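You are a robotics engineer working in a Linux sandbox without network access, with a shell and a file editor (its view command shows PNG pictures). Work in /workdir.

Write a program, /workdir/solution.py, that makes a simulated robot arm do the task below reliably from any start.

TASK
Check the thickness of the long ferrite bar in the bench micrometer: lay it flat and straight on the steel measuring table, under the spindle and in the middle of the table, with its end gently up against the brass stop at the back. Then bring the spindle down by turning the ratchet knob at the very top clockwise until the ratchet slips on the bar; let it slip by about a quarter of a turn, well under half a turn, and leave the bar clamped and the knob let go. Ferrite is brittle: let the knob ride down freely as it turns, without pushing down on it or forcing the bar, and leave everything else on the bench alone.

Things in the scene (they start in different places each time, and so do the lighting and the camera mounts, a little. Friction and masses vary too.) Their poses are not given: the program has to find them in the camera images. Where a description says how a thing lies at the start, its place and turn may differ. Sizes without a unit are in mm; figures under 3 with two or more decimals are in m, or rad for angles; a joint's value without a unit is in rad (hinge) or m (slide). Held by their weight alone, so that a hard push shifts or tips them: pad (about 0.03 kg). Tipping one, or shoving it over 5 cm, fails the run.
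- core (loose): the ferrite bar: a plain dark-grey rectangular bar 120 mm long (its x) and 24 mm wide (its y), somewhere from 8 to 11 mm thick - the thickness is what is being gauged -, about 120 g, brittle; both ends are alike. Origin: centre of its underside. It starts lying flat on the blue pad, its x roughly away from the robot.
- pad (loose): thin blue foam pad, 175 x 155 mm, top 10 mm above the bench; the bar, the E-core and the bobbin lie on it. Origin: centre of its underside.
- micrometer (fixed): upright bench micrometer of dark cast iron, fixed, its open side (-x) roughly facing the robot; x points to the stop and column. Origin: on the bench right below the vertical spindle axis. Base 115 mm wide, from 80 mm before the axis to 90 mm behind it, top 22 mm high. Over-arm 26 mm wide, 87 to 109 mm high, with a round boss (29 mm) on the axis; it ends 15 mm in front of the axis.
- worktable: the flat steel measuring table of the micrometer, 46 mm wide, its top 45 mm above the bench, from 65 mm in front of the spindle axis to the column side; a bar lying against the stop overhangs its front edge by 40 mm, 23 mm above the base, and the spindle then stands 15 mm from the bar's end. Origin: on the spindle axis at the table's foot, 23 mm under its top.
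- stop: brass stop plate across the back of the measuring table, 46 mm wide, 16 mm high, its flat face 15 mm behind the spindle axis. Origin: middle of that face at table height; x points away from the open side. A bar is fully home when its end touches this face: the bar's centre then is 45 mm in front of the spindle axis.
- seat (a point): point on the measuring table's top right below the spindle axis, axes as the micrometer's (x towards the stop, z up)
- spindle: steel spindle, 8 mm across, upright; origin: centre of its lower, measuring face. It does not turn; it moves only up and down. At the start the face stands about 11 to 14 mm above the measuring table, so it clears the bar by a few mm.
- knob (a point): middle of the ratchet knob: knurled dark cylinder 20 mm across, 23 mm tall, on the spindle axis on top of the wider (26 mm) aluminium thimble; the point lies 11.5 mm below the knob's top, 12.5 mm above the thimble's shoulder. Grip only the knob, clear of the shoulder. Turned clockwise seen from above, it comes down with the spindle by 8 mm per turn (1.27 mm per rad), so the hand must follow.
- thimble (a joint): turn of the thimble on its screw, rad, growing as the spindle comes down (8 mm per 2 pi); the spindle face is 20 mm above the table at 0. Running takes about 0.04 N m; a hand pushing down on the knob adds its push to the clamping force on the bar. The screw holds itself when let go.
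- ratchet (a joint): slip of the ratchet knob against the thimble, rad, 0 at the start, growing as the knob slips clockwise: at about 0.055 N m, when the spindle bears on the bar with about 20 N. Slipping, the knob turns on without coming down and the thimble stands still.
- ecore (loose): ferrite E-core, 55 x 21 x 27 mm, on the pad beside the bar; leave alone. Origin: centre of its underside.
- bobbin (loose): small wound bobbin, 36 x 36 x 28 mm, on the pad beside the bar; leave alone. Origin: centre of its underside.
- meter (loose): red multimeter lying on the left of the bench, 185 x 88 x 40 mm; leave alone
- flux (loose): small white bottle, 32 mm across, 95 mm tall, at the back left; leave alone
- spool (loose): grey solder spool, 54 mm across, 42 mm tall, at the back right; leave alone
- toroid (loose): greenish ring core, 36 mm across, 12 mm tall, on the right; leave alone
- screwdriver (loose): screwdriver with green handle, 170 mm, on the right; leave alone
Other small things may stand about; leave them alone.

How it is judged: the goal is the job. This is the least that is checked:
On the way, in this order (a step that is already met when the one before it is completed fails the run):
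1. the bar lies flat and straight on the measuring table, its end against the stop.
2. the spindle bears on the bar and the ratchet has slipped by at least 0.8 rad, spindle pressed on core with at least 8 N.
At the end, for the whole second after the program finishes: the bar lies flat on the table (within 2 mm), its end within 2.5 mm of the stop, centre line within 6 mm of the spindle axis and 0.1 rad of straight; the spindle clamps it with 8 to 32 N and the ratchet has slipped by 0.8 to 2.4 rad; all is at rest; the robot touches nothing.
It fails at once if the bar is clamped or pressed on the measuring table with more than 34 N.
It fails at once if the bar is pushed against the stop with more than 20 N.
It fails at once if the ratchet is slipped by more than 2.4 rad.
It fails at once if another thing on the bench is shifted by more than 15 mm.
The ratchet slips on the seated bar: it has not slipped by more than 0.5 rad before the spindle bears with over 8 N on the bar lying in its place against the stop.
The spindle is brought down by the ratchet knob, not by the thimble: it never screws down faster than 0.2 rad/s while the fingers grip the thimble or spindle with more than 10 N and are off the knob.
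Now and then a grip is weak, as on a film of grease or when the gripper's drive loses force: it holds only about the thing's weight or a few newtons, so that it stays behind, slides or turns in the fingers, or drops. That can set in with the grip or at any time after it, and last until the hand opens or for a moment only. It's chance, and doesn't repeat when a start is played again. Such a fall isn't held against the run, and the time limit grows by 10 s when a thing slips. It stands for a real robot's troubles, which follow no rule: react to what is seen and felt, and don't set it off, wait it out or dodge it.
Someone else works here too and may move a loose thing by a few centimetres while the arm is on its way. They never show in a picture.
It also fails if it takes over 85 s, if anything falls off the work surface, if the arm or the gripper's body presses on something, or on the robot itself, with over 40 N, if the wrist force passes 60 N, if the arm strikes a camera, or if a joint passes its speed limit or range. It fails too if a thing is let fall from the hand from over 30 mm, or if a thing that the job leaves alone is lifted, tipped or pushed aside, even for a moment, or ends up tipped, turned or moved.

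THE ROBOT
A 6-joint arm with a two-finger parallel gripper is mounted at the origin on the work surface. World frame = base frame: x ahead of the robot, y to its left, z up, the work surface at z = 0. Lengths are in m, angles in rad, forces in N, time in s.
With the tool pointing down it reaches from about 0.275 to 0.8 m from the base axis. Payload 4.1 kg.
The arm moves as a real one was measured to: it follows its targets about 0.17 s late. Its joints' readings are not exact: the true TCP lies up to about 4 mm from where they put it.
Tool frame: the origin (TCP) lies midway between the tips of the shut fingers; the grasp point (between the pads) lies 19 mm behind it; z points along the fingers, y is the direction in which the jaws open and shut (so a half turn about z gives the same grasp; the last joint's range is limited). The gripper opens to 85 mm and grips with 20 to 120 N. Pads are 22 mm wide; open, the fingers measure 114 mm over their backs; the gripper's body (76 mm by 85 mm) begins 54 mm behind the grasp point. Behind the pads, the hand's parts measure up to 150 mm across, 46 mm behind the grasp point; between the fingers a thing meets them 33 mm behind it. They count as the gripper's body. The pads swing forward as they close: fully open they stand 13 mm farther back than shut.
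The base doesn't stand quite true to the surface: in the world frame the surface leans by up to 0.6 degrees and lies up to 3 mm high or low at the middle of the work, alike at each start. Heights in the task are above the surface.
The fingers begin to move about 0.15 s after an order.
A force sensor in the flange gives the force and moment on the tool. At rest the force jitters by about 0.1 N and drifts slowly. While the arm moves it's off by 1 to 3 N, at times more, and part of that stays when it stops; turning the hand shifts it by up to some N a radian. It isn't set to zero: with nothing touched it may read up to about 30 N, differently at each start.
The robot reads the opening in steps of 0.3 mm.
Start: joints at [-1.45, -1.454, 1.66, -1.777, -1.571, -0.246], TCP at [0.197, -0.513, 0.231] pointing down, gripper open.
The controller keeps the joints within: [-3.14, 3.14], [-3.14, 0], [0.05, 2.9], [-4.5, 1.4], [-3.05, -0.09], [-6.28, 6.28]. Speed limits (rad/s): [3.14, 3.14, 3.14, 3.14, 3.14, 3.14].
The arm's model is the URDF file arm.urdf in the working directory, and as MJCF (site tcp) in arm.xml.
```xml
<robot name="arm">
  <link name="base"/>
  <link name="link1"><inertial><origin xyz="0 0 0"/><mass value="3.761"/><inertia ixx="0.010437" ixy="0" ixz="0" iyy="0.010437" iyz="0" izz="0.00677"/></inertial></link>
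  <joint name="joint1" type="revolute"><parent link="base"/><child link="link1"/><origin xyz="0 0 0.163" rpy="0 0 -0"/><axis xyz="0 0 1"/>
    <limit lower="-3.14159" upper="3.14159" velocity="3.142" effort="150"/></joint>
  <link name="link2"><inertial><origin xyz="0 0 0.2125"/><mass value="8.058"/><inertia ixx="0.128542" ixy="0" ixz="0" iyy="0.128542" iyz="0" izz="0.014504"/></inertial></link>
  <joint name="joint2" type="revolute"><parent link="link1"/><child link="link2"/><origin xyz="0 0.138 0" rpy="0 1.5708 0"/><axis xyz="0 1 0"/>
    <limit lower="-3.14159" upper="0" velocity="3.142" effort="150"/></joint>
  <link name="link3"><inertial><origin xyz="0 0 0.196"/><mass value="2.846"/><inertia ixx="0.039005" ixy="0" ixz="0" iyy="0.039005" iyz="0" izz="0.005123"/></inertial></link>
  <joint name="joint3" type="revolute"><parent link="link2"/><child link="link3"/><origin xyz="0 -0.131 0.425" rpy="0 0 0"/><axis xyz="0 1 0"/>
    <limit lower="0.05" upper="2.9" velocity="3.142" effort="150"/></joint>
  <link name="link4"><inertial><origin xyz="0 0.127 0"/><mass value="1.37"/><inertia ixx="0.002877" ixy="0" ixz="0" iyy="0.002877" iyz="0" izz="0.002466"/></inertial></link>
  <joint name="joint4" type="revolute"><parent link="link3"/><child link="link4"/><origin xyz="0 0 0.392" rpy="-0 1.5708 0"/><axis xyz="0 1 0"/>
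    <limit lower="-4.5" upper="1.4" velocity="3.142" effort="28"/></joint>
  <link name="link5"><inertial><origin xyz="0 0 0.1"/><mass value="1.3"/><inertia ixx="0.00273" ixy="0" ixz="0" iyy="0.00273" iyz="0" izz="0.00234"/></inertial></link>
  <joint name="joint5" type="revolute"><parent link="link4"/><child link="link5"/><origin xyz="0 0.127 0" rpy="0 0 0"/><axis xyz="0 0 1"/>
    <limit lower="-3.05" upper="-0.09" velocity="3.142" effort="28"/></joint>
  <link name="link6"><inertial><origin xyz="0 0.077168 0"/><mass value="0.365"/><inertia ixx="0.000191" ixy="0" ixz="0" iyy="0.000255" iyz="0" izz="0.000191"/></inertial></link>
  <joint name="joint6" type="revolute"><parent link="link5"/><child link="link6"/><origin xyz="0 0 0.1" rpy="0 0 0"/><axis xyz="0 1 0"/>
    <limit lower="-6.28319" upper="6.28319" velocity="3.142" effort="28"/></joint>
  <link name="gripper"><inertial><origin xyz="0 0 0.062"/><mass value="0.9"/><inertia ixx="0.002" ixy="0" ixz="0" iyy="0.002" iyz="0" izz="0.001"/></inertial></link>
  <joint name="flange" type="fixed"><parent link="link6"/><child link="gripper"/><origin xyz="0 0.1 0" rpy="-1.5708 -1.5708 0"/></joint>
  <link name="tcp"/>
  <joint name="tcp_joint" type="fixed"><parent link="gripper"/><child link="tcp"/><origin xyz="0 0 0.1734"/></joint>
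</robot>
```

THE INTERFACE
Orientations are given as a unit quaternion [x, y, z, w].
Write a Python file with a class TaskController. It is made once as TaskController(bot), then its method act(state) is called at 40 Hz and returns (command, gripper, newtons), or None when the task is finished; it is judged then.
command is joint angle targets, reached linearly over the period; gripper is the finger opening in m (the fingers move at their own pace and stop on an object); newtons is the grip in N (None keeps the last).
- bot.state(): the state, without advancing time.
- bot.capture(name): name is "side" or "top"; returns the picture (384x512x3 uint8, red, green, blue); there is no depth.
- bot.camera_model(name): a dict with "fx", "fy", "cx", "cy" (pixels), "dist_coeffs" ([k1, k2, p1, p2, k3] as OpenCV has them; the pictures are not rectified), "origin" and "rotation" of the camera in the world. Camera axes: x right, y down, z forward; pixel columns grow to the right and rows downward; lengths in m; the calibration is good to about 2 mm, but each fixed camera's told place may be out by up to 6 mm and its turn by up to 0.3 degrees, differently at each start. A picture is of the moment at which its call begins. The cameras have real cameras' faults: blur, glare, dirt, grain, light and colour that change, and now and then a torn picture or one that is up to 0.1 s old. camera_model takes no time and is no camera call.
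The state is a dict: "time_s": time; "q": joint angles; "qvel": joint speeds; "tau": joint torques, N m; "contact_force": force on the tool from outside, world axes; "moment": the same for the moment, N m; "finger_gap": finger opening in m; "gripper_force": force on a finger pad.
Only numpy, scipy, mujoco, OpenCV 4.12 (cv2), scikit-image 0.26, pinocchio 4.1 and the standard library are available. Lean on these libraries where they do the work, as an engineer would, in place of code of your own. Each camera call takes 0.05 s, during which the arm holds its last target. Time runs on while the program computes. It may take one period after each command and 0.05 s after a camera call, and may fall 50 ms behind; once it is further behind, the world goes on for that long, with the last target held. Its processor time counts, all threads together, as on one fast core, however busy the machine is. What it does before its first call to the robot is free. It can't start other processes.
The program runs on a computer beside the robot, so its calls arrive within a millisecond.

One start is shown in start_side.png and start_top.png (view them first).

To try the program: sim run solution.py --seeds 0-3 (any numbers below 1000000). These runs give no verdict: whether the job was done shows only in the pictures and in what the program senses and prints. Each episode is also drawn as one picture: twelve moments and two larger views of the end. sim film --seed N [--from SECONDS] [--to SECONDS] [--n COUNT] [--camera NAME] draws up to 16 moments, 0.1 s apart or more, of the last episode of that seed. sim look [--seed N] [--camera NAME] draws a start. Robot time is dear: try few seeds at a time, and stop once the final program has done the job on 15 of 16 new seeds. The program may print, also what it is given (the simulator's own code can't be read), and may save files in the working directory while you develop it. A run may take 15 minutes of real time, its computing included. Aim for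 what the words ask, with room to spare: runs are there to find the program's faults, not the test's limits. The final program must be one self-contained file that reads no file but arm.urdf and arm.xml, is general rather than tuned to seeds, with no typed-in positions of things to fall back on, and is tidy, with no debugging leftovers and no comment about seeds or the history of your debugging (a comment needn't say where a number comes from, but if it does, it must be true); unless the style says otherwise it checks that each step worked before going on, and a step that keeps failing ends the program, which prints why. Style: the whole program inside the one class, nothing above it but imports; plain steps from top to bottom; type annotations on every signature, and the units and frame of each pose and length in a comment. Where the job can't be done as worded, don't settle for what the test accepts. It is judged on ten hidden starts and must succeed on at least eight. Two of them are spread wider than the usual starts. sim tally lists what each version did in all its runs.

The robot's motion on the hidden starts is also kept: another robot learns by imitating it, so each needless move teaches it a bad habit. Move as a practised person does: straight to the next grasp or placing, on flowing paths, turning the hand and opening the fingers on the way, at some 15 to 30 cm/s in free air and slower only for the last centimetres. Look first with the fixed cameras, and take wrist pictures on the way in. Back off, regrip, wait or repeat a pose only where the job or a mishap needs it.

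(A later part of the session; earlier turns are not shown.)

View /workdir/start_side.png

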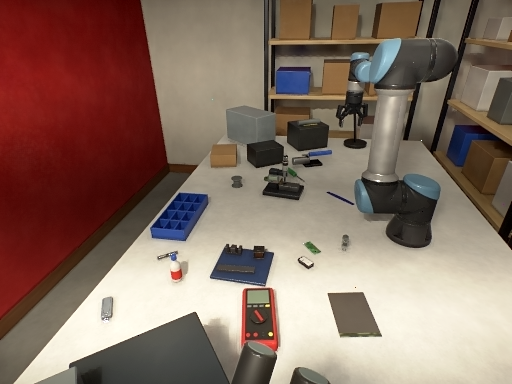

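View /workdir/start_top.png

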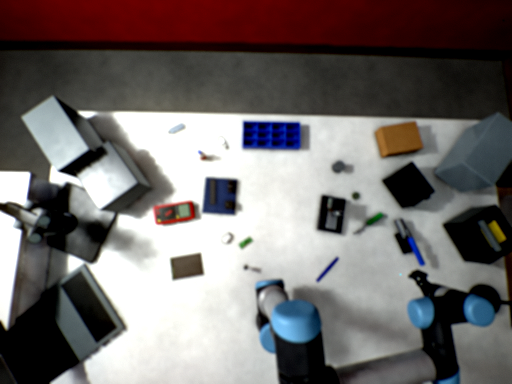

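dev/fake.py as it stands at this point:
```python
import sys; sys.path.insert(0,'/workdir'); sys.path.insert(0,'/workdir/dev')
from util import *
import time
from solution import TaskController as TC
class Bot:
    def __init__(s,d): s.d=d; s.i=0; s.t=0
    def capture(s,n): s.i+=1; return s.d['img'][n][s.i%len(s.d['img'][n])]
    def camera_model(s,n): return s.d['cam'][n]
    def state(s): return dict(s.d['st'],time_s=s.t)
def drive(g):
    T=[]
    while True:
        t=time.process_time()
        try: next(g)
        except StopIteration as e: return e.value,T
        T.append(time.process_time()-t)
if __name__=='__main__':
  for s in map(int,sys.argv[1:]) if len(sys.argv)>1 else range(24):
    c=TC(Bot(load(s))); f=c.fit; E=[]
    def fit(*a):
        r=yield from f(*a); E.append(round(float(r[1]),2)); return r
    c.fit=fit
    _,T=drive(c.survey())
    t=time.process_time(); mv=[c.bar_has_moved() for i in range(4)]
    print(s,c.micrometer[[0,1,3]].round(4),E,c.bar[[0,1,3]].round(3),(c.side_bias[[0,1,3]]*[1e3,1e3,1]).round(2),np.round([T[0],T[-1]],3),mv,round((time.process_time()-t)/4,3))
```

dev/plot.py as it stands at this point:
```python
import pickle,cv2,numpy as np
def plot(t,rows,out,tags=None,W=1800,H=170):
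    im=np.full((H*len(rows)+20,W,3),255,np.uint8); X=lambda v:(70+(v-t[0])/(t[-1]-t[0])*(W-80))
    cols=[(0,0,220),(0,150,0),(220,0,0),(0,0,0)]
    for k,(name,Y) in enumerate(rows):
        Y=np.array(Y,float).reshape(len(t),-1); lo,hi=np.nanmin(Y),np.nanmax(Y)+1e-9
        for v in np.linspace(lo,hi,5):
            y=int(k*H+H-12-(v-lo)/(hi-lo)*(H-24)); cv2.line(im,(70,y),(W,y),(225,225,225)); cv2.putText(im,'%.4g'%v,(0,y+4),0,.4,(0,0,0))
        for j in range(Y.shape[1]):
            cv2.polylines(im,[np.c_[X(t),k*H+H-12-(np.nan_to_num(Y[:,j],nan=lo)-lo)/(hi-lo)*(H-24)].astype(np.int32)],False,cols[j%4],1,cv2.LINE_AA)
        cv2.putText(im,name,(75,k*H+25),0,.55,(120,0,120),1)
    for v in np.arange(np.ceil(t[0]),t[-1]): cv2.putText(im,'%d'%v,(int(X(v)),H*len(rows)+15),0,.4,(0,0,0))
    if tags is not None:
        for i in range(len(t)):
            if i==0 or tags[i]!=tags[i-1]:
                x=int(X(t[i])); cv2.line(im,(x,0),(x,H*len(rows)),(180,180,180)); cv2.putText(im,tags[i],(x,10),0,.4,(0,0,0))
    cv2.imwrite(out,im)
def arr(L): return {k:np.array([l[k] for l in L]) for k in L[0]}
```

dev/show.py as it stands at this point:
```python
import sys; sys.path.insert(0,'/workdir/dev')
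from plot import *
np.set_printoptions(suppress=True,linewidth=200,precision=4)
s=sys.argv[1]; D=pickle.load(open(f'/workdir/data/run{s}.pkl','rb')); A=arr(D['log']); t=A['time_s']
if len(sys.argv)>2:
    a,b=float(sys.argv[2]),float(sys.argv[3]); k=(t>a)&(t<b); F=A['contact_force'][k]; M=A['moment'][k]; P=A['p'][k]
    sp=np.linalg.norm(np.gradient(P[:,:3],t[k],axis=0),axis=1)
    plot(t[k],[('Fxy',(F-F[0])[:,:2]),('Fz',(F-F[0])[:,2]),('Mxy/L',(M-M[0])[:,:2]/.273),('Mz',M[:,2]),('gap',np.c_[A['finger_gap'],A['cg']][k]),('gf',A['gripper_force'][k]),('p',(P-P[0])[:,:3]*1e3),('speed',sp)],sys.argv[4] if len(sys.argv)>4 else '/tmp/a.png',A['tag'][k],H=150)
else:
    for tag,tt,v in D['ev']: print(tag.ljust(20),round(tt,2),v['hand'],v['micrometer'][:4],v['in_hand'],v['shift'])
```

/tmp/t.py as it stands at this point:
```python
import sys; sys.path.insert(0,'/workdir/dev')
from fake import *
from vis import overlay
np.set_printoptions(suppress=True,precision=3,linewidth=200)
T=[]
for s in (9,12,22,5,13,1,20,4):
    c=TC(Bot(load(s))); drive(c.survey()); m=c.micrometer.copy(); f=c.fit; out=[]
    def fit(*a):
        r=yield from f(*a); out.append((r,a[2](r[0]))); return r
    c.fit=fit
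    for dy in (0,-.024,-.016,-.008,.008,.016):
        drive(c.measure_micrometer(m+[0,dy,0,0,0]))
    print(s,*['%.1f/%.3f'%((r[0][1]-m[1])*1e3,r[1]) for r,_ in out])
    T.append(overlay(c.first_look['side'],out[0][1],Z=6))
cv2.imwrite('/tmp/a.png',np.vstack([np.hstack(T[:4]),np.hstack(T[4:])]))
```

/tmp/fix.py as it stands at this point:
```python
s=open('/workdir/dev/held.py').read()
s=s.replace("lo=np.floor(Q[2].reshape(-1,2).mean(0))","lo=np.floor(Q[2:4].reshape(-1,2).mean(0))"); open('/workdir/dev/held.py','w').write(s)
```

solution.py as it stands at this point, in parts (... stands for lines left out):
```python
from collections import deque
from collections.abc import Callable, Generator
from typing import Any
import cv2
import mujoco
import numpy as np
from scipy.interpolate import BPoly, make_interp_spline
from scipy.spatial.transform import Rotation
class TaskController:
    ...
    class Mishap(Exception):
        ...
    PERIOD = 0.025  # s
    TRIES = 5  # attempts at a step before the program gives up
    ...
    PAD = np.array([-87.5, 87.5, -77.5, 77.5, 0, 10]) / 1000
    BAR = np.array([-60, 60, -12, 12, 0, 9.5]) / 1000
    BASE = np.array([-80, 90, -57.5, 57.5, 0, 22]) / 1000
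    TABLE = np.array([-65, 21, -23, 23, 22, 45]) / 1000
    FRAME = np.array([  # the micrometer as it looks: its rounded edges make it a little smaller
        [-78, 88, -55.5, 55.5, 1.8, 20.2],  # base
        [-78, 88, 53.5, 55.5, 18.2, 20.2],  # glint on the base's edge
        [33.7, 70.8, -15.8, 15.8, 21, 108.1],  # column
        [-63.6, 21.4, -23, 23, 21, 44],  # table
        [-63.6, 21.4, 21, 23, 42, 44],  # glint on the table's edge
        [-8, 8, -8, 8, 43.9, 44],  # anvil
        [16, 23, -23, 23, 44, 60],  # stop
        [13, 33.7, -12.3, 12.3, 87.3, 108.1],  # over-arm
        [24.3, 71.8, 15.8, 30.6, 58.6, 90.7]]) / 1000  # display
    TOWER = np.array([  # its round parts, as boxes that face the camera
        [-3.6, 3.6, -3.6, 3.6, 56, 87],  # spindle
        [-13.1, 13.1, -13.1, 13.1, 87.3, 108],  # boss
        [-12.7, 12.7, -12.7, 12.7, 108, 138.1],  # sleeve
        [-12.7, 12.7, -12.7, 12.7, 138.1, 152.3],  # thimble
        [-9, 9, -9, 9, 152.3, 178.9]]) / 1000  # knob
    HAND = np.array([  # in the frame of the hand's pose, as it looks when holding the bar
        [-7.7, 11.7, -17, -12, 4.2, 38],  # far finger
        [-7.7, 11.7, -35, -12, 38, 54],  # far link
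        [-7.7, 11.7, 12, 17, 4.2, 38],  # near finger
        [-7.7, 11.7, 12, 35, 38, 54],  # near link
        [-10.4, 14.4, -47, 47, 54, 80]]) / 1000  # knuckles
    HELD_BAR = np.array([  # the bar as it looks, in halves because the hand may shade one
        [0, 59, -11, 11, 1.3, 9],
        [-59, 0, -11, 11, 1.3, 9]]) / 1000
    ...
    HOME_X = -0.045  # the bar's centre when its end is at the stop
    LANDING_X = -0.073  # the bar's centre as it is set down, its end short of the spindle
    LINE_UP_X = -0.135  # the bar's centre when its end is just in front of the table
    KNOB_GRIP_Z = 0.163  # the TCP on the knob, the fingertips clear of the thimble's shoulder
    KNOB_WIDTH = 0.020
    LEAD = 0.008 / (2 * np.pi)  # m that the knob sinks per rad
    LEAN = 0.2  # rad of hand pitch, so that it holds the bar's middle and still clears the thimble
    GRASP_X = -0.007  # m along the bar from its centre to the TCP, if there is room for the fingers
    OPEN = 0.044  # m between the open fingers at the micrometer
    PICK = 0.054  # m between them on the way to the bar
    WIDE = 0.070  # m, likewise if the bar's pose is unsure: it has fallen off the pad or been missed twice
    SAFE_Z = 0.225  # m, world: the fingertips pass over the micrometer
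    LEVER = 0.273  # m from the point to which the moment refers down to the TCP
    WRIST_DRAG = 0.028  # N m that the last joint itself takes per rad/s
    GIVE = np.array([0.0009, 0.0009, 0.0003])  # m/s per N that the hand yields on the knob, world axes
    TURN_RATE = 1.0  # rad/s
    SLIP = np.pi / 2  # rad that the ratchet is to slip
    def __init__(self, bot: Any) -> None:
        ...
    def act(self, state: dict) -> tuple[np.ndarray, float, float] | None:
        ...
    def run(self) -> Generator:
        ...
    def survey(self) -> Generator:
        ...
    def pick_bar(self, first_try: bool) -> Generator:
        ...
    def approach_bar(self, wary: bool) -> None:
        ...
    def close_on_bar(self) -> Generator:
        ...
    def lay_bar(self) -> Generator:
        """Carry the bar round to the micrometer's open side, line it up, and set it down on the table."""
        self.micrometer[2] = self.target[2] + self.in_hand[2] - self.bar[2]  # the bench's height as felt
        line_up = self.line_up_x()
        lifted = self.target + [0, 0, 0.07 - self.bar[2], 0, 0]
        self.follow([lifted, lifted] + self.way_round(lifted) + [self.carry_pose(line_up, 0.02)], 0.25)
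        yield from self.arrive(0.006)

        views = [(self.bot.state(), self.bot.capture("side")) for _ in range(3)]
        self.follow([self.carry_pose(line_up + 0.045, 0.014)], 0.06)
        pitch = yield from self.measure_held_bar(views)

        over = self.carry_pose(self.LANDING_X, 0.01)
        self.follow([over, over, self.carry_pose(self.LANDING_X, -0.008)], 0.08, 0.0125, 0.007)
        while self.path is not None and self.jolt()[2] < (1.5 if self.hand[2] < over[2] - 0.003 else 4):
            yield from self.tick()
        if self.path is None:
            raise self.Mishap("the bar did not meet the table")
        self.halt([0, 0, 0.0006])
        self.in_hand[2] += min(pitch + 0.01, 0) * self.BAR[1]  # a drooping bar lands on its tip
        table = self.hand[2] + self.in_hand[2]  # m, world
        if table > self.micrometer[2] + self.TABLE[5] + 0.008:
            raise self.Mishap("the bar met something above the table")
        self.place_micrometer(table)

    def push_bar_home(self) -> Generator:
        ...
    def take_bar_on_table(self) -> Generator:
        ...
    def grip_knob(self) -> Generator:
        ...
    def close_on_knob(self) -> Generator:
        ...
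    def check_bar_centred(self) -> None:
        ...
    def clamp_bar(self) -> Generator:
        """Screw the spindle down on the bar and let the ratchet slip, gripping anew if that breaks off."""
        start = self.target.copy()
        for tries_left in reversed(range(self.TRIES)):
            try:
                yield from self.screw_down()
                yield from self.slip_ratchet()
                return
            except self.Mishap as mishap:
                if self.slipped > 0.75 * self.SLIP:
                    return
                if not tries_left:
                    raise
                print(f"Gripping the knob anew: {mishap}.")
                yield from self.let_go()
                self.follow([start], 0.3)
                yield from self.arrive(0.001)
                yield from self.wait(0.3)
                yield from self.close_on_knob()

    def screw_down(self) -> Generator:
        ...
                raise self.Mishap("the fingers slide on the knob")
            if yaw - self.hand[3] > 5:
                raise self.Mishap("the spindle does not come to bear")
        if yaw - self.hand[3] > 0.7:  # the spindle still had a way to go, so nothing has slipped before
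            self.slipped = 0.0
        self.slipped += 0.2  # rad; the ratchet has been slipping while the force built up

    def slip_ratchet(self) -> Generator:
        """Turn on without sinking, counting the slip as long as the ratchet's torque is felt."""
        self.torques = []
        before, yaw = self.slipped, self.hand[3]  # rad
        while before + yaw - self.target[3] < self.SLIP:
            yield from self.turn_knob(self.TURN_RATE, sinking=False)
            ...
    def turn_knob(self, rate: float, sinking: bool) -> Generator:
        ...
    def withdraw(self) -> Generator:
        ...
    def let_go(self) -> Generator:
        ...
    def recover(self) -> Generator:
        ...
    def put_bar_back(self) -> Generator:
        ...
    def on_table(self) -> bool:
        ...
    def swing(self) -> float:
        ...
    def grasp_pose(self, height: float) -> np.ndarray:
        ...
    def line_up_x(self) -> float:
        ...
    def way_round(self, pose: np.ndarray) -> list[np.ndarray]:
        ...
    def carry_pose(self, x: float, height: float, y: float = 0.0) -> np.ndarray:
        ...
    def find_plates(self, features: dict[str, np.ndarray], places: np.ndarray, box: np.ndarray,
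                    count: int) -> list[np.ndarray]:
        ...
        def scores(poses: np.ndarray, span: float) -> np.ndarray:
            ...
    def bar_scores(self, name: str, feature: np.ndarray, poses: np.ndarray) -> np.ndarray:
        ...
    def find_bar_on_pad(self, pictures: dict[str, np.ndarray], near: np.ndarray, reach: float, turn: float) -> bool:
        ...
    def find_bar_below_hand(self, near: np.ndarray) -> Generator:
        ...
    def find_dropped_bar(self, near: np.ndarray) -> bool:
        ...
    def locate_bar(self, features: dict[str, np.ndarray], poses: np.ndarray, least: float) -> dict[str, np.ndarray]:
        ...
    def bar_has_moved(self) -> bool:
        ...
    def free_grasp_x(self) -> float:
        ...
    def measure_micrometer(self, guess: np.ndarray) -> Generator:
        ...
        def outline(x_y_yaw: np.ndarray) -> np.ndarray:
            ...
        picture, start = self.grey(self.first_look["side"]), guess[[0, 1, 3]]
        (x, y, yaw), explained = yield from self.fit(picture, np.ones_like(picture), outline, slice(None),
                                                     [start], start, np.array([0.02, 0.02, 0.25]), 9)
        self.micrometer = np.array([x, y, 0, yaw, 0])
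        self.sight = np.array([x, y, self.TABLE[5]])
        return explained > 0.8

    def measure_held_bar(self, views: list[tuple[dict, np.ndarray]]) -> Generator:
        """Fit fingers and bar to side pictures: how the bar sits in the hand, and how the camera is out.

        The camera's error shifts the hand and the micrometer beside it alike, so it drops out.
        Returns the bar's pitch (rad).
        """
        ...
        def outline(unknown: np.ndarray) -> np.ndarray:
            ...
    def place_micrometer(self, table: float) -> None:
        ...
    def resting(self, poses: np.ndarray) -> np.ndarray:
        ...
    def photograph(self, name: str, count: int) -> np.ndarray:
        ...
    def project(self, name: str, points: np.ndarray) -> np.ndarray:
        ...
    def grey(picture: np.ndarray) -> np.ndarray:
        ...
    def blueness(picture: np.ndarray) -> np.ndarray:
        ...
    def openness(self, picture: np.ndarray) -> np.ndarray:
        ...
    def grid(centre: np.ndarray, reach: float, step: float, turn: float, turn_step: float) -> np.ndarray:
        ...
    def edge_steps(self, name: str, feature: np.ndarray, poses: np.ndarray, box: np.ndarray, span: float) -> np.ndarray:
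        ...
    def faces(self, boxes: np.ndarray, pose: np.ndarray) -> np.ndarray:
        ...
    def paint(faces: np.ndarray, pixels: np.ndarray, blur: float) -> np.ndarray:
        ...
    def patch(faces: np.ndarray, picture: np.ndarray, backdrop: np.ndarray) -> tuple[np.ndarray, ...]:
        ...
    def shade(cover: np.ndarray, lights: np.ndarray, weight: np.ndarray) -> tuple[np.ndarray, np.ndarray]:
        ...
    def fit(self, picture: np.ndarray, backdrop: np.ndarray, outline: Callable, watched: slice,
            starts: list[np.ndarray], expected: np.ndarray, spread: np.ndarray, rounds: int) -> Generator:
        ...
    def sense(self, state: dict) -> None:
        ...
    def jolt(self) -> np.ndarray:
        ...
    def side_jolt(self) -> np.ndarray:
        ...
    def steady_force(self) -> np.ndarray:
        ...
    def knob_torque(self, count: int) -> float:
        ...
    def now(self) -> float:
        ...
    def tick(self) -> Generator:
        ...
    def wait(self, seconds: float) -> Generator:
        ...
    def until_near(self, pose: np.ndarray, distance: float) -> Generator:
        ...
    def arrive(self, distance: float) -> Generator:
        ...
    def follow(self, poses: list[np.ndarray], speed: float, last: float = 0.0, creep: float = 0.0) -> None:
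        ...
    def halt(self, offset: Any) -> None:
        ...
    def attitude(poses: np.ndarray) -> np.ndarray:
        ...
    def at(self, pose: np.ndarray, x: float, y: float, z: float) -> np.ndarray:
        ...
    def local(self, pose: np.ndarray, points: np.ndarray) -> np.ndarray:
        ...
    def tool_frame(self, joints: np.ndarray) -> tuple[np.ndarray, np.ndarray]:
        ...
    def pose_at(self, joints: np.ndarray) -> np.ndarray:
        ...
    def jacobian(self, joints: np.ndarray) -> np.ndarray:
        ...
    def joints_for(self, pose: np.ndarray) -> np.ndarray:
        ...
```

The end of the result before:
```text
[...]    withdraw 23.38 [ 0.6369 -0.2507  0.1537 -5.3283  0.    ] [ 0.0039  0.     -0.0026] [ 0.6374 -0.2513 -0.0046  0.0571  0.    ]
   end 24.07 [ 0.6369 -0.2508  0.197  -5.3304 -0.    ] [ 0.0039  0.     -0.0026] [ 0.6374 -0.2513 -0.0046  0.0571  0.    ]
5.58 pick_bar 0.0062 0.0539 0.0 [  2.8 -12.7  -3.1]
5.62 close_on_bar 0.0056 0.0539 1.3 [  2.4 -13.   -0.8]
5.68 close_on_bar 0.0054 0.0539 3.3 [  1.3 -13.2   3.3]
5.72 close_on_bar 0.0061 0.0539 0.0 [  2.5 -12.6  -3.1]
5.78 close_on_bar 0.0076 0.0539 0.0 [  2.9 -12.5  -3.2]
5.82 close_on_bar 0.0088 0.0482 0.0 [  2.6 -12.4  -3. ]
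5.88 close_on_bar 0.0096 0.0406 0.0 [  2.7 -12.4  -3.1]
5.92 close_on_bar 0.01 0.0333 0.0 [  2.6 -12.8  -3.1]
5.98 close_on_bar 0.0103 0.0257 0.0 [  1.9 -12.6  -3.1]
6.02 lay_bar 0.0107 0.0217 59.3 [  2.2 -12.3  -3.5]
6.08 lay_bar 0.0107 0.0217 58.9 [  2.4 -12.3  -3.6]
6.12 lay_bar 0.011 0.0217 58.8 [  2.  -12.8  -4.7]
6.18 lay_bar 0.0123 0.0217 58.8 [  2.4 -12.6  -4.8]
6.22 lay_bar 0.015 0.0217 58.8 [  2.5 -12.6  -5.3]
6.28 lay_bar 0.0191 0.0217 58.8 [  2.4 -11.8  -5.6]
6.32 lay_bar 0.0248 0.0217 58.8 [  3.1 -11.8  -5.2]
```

```bash
cd /workdir && cat > dev/clut.py <<'P'
from fake import *
from plot import arr
import os
T=[]
for s in list(range(1,23))+[100,101]:
    D=pickle.load(open(f'/workdir/data/run{s}.pkl','rb')); P=D['pics']; A=arr(D['log'])
    c=TC(Bot(dict(cam=D['cam'],st=P[0][1],img={})))
    im=np.mean([im for m,st,im in P if m=='side' and st['time_s']<.45],0)
    k=np.nonzero((A['tag']=='lay_bar')|(A['tag']=='measure_held_bar'))[0]
    lo=c.project('side',np.array([[.48,0,.03]]))[0].astype(int)-[75,55]; Z=2.6
    cr=im[lo[1]:lo[1]+115,lo[0]:lo[0]+150,::-1]; cr=cv2.resize((255*(cr/255)**.7).astype(np.uint8),(390,299),interpolation=cv2.INTER_CUBIC)
    if len(k):
        for sc,col in(([1,1,0],(0,0,255)),):
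            q=c.project('side',A['p'][k,:3]*sc); cv2.polylines(cr,[np.int32((q-lo)*Z)],False,col,1,cv2.LINE_AA)
    cv2.putText(cr,str(s),(3,15),0,.5,(0,0,255),1); T.append(cr)
cv2.imwrite('/tmp/a.png',np.vstack([np.hstack(T[i:i+5]+[T[0]*0]*(5-len(T[i:i+5]))) for i in range(0,24,5)]))
P
python dev/clut.py
```

View /tmp/a.png

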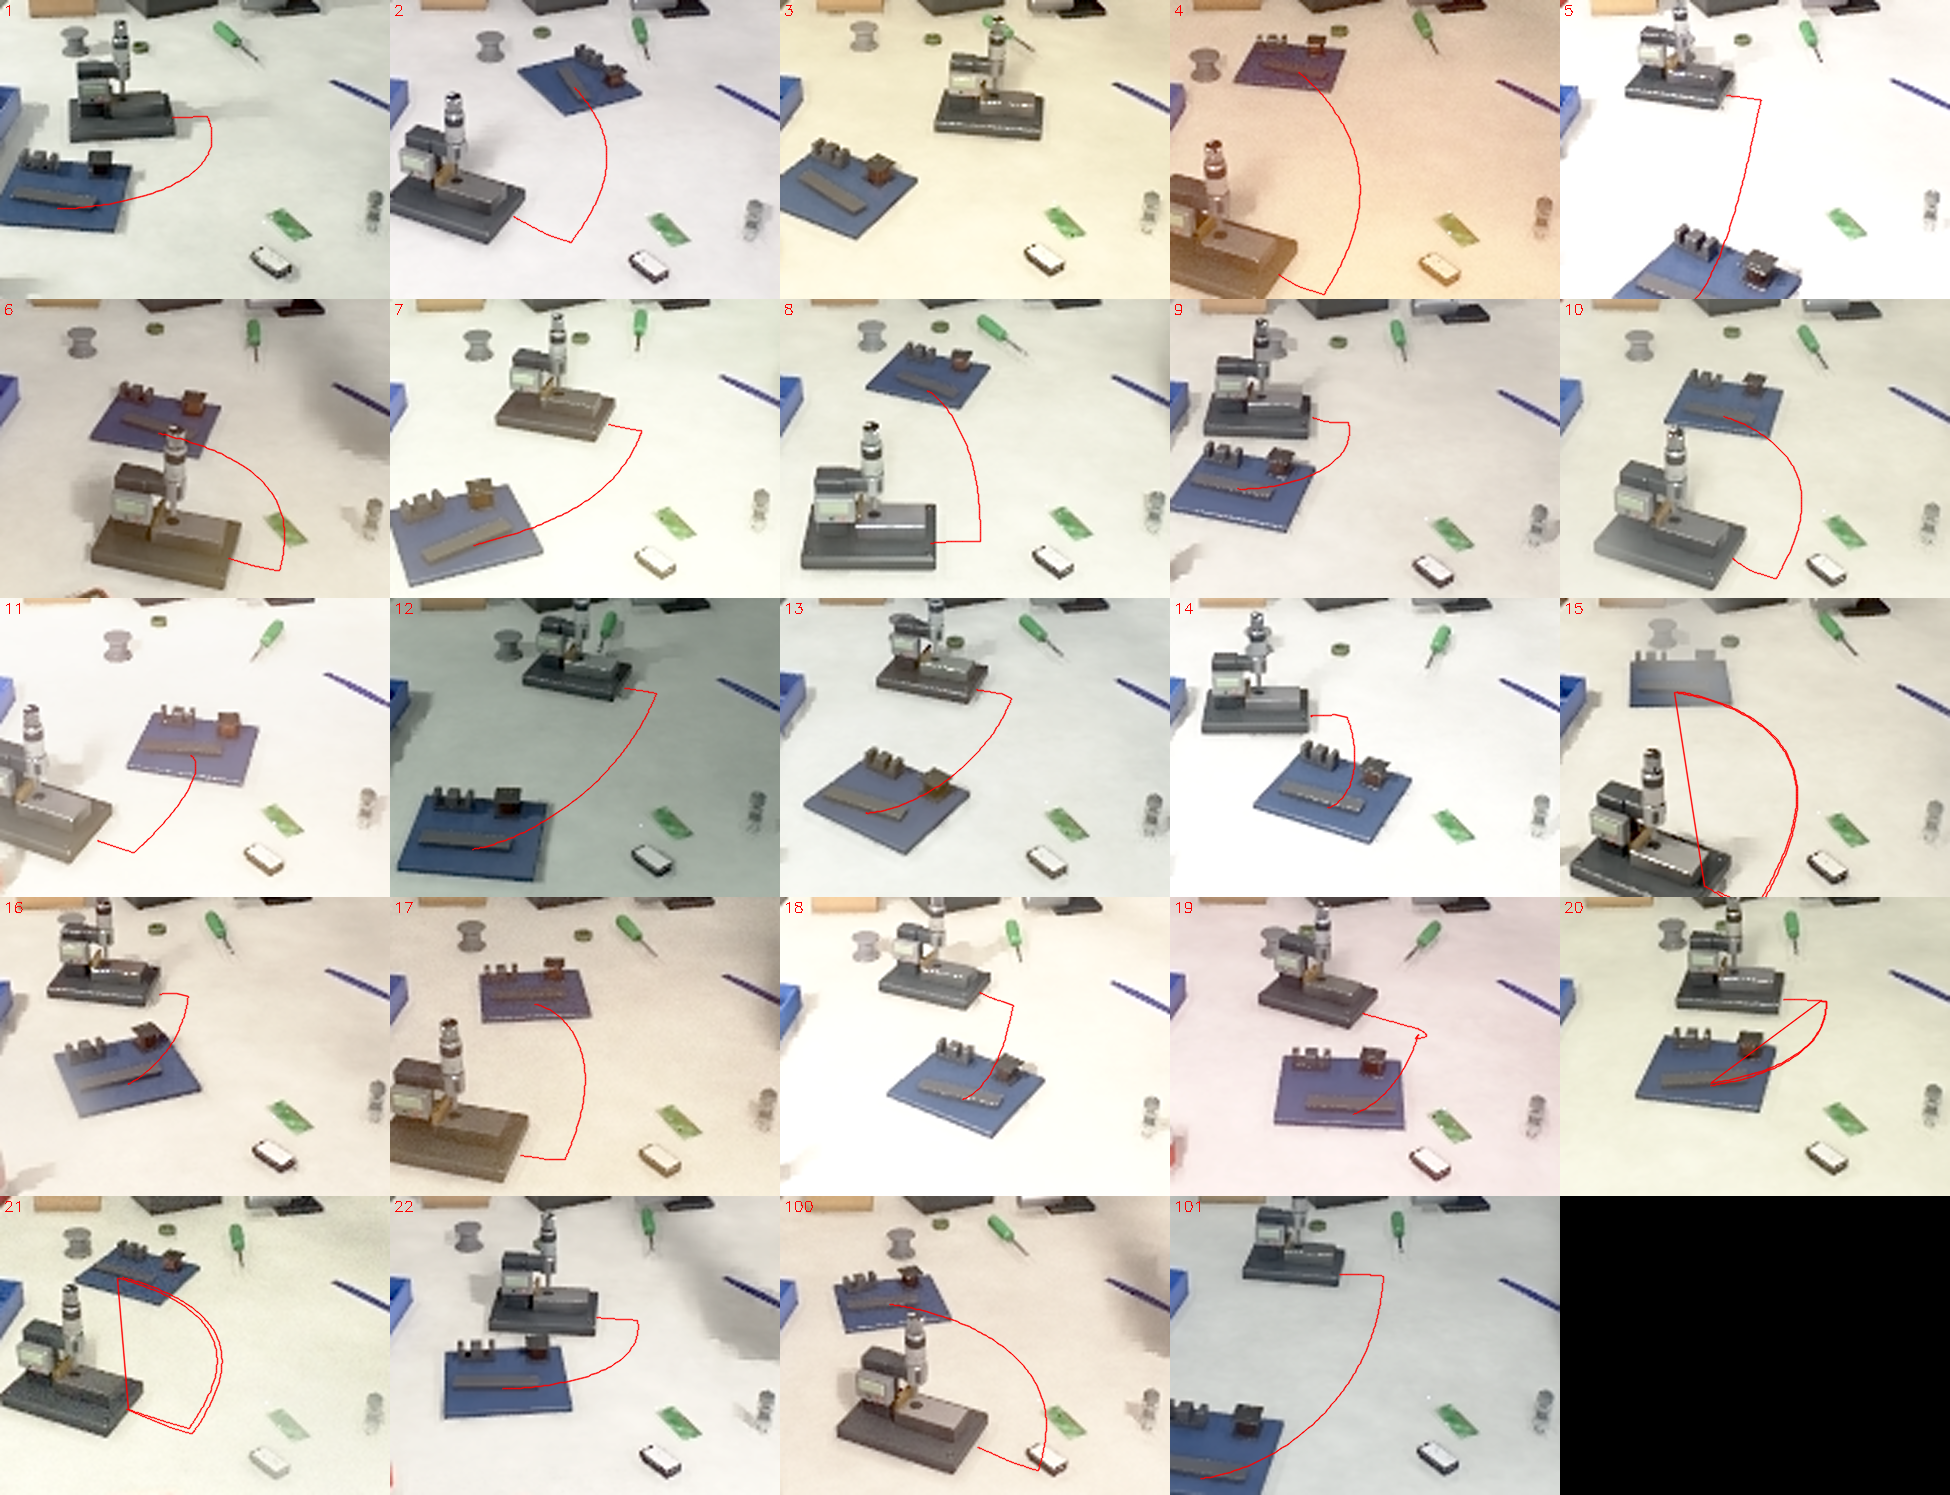

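```bash
cd /workdir && python - <<'P'
import sys; sys.path.insert(0,'/workdir/dev')
from plot import *
for s in list(range(1,23))+[100,101]:
    D=pickle.load(open(f'/workdir/data/run{s}.pkl','rb')); A=arr(D['log'])
    k=np.nonzero(A['tag']=='slip_ratchet')[0]
    if len(k): 
        z=(A['x'][k,2]-A['x'][k[0],2])*1e3; h=(A['p'][k,2]-A['p'][k[0],2])*1e3
        print(s,'target min %.2f end %.2f'%(z.min(),z[-1]),'hand min %.2f end %.2f'%(h.min(),h[-1]))
P
sed -n 128,152p solution.py; sed -n 205,445p solution.py
```

```text
1 target min 0.00 end 0.42 hand min -0.02 end 0.10
2 target min 0.00 end 0.42 hand min -0.06 end 0.06
4 target min 0.00 end 0.00 hand min -0.04 end 0.01
5 target min 0.00 end 0.00 hand min -0.00 end 0.09
6 target min 0.00 end 0.00 hand min 0.00 end 0.08
7 target min 0.00 end 0.00 hand min -0.02 end 0.08
8 target min 0.00 end 0.00 hand min -0.04 end 0.04
9 target min 0.00 end 0.41 hand min -0.04 end 0.08
10 target min 0.00 end 0.38 hand min -0.04 end 0.06
11 target min 0.00 end 0.41 hand min -0.07 end 0.07
12 target min 0.00 end 0.38 hand min -0.02 end 0.08
13 target min 0.00 end 0.43 hand min -0.08 end 0.04
14 target min 0.00 end 0.44 hand min -0.03 end 0.08
15 target min 0.00 end 0.39 hand min -0.05 end 0.06
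16 target min 0.00 end 0.40 hand min -0.08 end 0.06
17 target min 0.00 end 0.40 hand min -0.01 end 0.08
18 target min 0.00 end 0.40 hand min -0.03 end 0.08
19 target min 0.00 end 0.38 hand min -0.03 end 0.08
20 target min 0.00 end 0.36 hand min -0.05 end 0.06
21 target min 0.00 end 0.46 hand min -0.08 end 0.06
22 target min 0.00 end 0.38 hand min -0.05 end 0.05
100 target min 0.00 end 0.38 hand min -0.05 end 0.04
101 target min 0.00 end 0.43 hand min -0.05 end 0.08
        return self.joints_for(self.target), self.opening, self.grip

    # ------------------------------------------------------------------ the job

    def run(self) -> Generator:
        yield from self.survey()
        for attempt in range(1, self.TRIES + 1):
            try:
                if attempt > 1:
                    yield from self.recover()
                if self.on_table():
                    yield from self.take_bar_on_table()
                else:
                    yield from self.pick_bar(first_try=attempt == 1)
                    yield from self.lay_bar()
                yield from self.push_bar_home()
                yield from self.grip_knob()
                self.check_bar_centred()
                break
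            except self.Mishap as mishap:
                if attempt == self.TRIES:
                    raise
                print(f"Trying again: {mishap}.")
        yield from self.clamp_bar()
        yield from self.withdraw()
        height = self.target[2] - self.bar[2]  # m
        above = [self.grasp_pose(height)] * (3 if in_the_way or wary else 1) + [self.grasp_pose(min(height, 0.1))]
        self.follow(above + [self.grasp_pose(-0.009 - self.swing())], 0.3, 0.043 if wary else 0.017, 0.012)

    def close_on_bar(self) -> Generator:
        """Grip the bar across its width, a second time if the grip does not build up."""
        for _ in range(2):
            self.opening, self.grip = 0.0, 60.0
            deadline = self.now() + 0.9
            while self.state["gripper_force"] < 40 and self.now() < deadline:
                yield from self.tick()
            if not 0.020 < self.state["finger_gap"] < 0.027:
                raise self.Mishap("the fingers did not close on the bar's width")
            if self.state["gripper_force"] >= 40:
                self.least_gap = 0.0208
                return
            yield from self.let_go()
        raise self.Mishap("the grip on the bar stays weak")

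    def lay_bar(self) -> Generator:
        """Carry the bar round to the micrometer's open side, line it up, and set it down on the table."""
        self.micrometer[2] = self.target[2] + self.in_hand[2] - self.bar[2]  # the bench's height as felt
        line_up = self.line_up_x()
        lifted = self.target + [0, 0, 0.07 - self.bar[2], 0, 0]
        self.follow([lifted, lifted] + self.way_round(lifted) + [self.carry_pose(line_up, 0.02)], 0.25)
        yield from self.arrive(0.006)

        views = [(self.bot.state(), self.bot.capture("side")) for _ in range(3)]
        self.follow([self.carry_pose(line_up + 0.045, 0.014)], 0.06)
        pitch = yield from self.measure_held_bar(views)

        over = self.carry_pose(self.LANDING_X, 0.01)
        self.follow([over, over, self.carry_pose(self.LANDING_X, -0.008)], 0.08, 0.0125, 0.007)
        while self.path is not None and self.jolt()[2] < (1.5 if self.hand[2] < over[2] - 0.003 else 4):
            yield from self.tick()
        if self.path is None:
            raise self.Mishap("the bar did not meet the table")
        self.halt([0, 0, 0.0006])
        self.in_hand[2] += min(pitch + 0.01, 0) * self.BAR[1]  # a drooping bar lands on its tip
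        table = self.hand[2] + self.in_hand[2]  # m, world
        if table > self.micrometer[2] + self.TABLE[5] + 0.008:
            raise self.Mishap("the bar met something above the table")
        self.place_micrometer(table)

    def push_bar_home(self) -> Generator:
        """Slide the bar along the table's middle until its end touches the stop, and let it go."""
        x = self.local(self.micrometer, self.target[:3])[0] + self.in_hand[0]  # m, the bar's centre
        start = self.carry_pose(min(x + 0.008, self.HOME_X - 0.006), 0.0006)
        self.follow([start, start, self.carry_pose(self.HOME_X + 0.008, 0.0006)], 0.014, 0.012, 0.005)
        forward = self.attitude(self.micrometer)[:, 0]
        yield from self.wait(0.3)
        while self.path is not None and self.side_jolt() @ forward > -1.2:
            yield from self.tick()
        felt_stop = self.path is not None
        self.halt(-0.0002 * forward)
        short = self.HOME_X - self.in_hand[0] - self.local(self.micrometer, self.hand[:3])[0]  # m
        if felt_stop and short > 0.007:
            raise self.Mishap("the bar was blocked short of the stop")
        self.bar = self.at(self.micrometer, self.HOME_X, 0, self.TABLE[5])
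        if not felt_stop:
            raise self.Mishap("the stop was not felt")
        yield from self.let_go()

    def take_bar_on_table(self) -> Generator:
        """Grip the bar again where it lies on the table, whose height has been felt."""
        x, y, _ = self.local(self.micrometer, self.bar[:3])
        self.in_hand = np.array([-self.GRASP_X, 0, -0.0022])
        grasp = self.carry_pose(x, 0.0005, y)
        above = grasp + [0, 0, max(self.target[2] - grasp[2], 0), 0, 0]
        above[:2] -= 0.25 * (above[2] - grasp[2]) * self.attitude(self.micrometer)[:2, 0]
        self.follow([above, above, above, grasp], 0.15, 0.004, 0.02)
        yield from self.arrive(0.0007)
        yield from self.close_on_bar()

    def grip_knob(self) -> Generator:
        """Slip the open fingers round the knob from the front, and close them."""
        knob = self.at(self.micrometer, 0, 0, self.KNOB_GRIP_Z)
        raised = self.at(knob, -0.075, 0, 0.005) + [0, 0, 0, 0, self.LEAN]
        self.follow([raised, raised, self.at(knob, -0.03, 0, 0.005), knob], 0.18)
        yield from self.arrive(0.002)
        yield from self.close_on_knob()

    def close_on_knob(self) -> Generator:
        """Close the fingers slowly while the hand gives way, so that it centres itself on the knob."""
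        self.opening, self.grip = self.KNOB_WIDTH + 0.012, 20.0
        yield from self.wait(0.25)
        self.tare = self.tare + np.clip(self.steady_force(), -1, 1)
        self.opening -= 0.003
        deadline = self.now() + 2.5
        while self.now() < deadline:
            self.opening = max(self.opening - 0.018 * self.PERIOD, 0.0)
            force = self.steady_force()
            self.target[:3] += self.PERIOD * self.GIVE * force
            yield from self.tick()
            if self.opening < self.KNOB_WIDTH - 0.007 and np.linalg.norm(force) < 1.2:
                break
        self.opening = 0.0
        if abs(self.state["finger_gap"] - self.KNOB_WIDTH) > 0.003:
            raise self.Mishap("the fingers did not close on the knob")

    def check_bar_centred(self) -> None:
        """The gripped knob tells where the spindle axis truly is; the bar must lie under it."""
        aside = self.local(self.micrometer, self.hand[:3])[1]  # m
        self.micrometer = self.at(self.micrometer, 0, aside, 0)
        if abs(self.local(self.bar, self.micrometer[:3])[1]) > 0.004:
            raise self.Mishap("the bar lies off the spindle axis")

    def clamp_bar(self) -> Generator:
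        """Screw the spindle down on the bar and let the ratchet slip, gripping anew if that breaks off."""
        start = self.target.copy()
        for tries_left in reversed(range(self.TRIES)):
            try:
                yield from self.screw_down()
                yield from self.slip_ratchet()
                return
            except self.Mishap as mishap:
                if self.slipped > 0.75 * self.SLIP:
                    return
                if not tries_left:
                    raise
                print(f"Gripping the knob anew: {mishap}.")
                yield from self.let_go()
                self.follow([start], 0.3)
                yield from self.arrive(0.001)
                yield from self.wait(0.3)
                yield from self.close_on_knob()

    def screw_down(self) -> Generator:
        """Turn the knob and sink with it, until it stops sinking and holds the hand back."""
        self.torques, self.orbit = [], 0.0
        yaw, rate, lifts = self.hand[3], 0.0, []  # rad, rad/s, N
        while not lifts or lifts[-1] - min(lifts[-24:]) < 1.8:
            rate = min(rate + 4 * self.PERIOD, self.TURN_RATE)
            lifts.append((yield from self.turn_knob(rate, sinking=True)))
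            if self.knob_torque(20) < 0.022:
                raise self.Mishap("the fingers slide on the knob")
            if yaw - self.hand[3] > 5:
                raise self.Mishap("the spindle does not come to bear")
        if yaw - self.hand[3] > 0.7:  # the spindle still had a way to go, so nothing has slipped before
            self.slipped = 0.0
        self.slipped += 0.2  # rad; the ratchet has been slipping while the force built up

    def slip_ratchet(self) -> Generator:
        """Turn on without sinking, counting the slip as long as the ratchet's torque is felt."""
        self.torques = []
        before, yaw = self.slipped, self.hand[3]  # rad
        while before + yaw - self.target[3] < self.SLIP:
            yield from self.turn_knob(self.TURN_RATE, sinking=False)
            if self.knob_torque(12) < 0.042:
                raise self.Mishap("the ratchet's torque is not felt")
            self.slipped = before + max(yaw - self.hand[3] - 0.15, 0)
        yield from self.wait(0.15)

    def turn_knob(self, rate: float, sinking: bool) -> Generator:
        """Turn clockwise at `rate` (rad/s) for one period, yielding to the knob; returns its upward push (N)."""
        if self.joints[5] > self.model.jnt_range[5, 1] - 0.08:
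            raise self.Mishap("the wrist is at the end of its range")
        force, jaws = self.steady_force(), self.attitude(self.target)[:, 1]
        self.orbit += 0.0011 * force @ jaws * rate * self.PERIOD
        velocity = self.GIVE * force + self.orbit * rate * jaws  # m/s, world axes
        if sinking:
            velocity[2] = 0.2 * velocity[2] - self.LEAD * rate
        self.target += self.PERIOD * np.r_[velocity, -rate, 0]
        yield from self.tick()
        if self.state["gripper_force"] < 8:
            raise self.Mishap("the grip on the knob is weak")
        self.torques.append(self.state["tau"][5] - self.WRIST_DRAG * self.state["qvel"][5])
        return force[2]

    def withdraw(self) -> Generator:
        """Let the knob go and lift the hand clear of it."""
        yield from self.let_go()
        self.follow([self.target + [0, 0, 0.045, 0, 0]], 0.15)
        yield from self.arrive(0.002)

    def let_go(self) -> Generator:
        self.least_gap, self.opening = 0.0, self.OPEN
        deadline = self.now() + 1.5
        while self.state["finger_gap"] < 0.036:
            if self.now() > deadline:
                raise self.Mishap("the fingers do not open")
            yield from self.tick()

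    def recover(self) -> Generator:
        """After a mishap, end up with an open, empty hand and the bar's pose known."""
        self.least_gap = 0.0
        self.follow([self.target + 0.08 * self.velocity], 0.1)
        yield from self.wait(0.3)
        if 0.005 < self.state["finger_gap"] < 0.028 and not self.on_table():
            yield from self.put_bar_back()
        yield from self.let_go()
        if self.on_table():
            return
        near = self.last_held * [1, 1, 0, 1, 0]
        if np.linalg.norm(near[:2] - self.spot[:2]) < 0.05 and (yield from self.find_bar_below_hand(near)):
            return
        raised = np.r_[self.target[:2], self.SAFE_Z, self.target[3:]]
        aside = np.r_[Rotation.from_euler("z", -0.55).apply(near[:3])[:2], self.SAFE_Z, near[3], self.LEAN]
        self.follow([raised, raised, raised, aside], 0.3)
        yield from self.arrive(0.01)
        if not self.find_dropped_bar(near):
            raise self.Mishap("the bar is not to be seen")

    def put_bar_back(self) -> Generator:
        """Take a badly held bar back to its spot on the pad and lay it flat there."""
        self.least_gap, self.bar = 0.004, self.spot.copy()
        x, y, z = self.local(self.micrometer, self.target[:3])
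        over_table = x > -0.1 and abs(y) < 0.02 and z > self.TABLE[5] - 0.005
        clear = self.target + np.r_[-0.035 * over_table * self.attitude(self.micrometer)[:, 0], 0, 0]
        raised, above = np.r_[clear[:2], max(clear[2], 0.075), clear[3:]], self.grasp_pose(0.07)
        way = [clear, clear, raised, raised]
        if np.hypot(x, y) < np.linalg.norm(self.target[:2] - above[:2]):
            way += self.way_round(above)[::-1]
        self.follow(way + [above, above, above, self.grasp_pose(-0.006)], 0.2, 0.04, 0.016)
        yield from self.wait(0.3)
        while self.path is not None and self.forces[-1][2] - np.median(self.forces, 0)[2] < 6:
            yield from self.tick()
        self.halt([0, 0, 0])
        rolled = self.state["finger_gap"] < 0.0208
        yield from self.let_go()
        if rolled:  # it may stand on its narrow side: a finger tips it towards the pad's free edge
            high = self.grasp_pose(0.016)
            outward = np.sign(self.local(self.spot, self.pad[:3])[1]) * -self.attitude(self.spot)[:, 1]
            self.follow([high, high, high, high + np.r_[0.028 * outward, 0, 0]], 0.04)
            yield from self.arrive(0.002)

    def on_table(self) -> bool:
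        """Whether the bar is taken to lie on the measuring table."""
        return bool(self.bar[2] > self.micrometer[2] + self.TABLE[5] - 0.002)

    def swing(self) -> float:
        """How far (m) the pads will swing forward as they close on the bar from the present opening."""
        return float(np.interp(self.opening, [self.PICK, self.WIDE], [0.004, 0.008]))

    def grasp_pose(self, height: float) -> np.ndarray:
        """The hand's pose over the bar, the TCP `height` (m) above the middle of the bar's underside."""
        return np.r_[self.at(self.bar, -self.in_hand[0], 0, 0)[:2], self.bar[2] + height, self.bar[3], self.LEAN]

    def line_up_x(self) -> float:
        """Where the side camera sees the held bar clear of the micrometer (m, its frame), within the arm's reach."""
        eye = self.local(self.micrometer, self.cameras["side"]["origin"])
```

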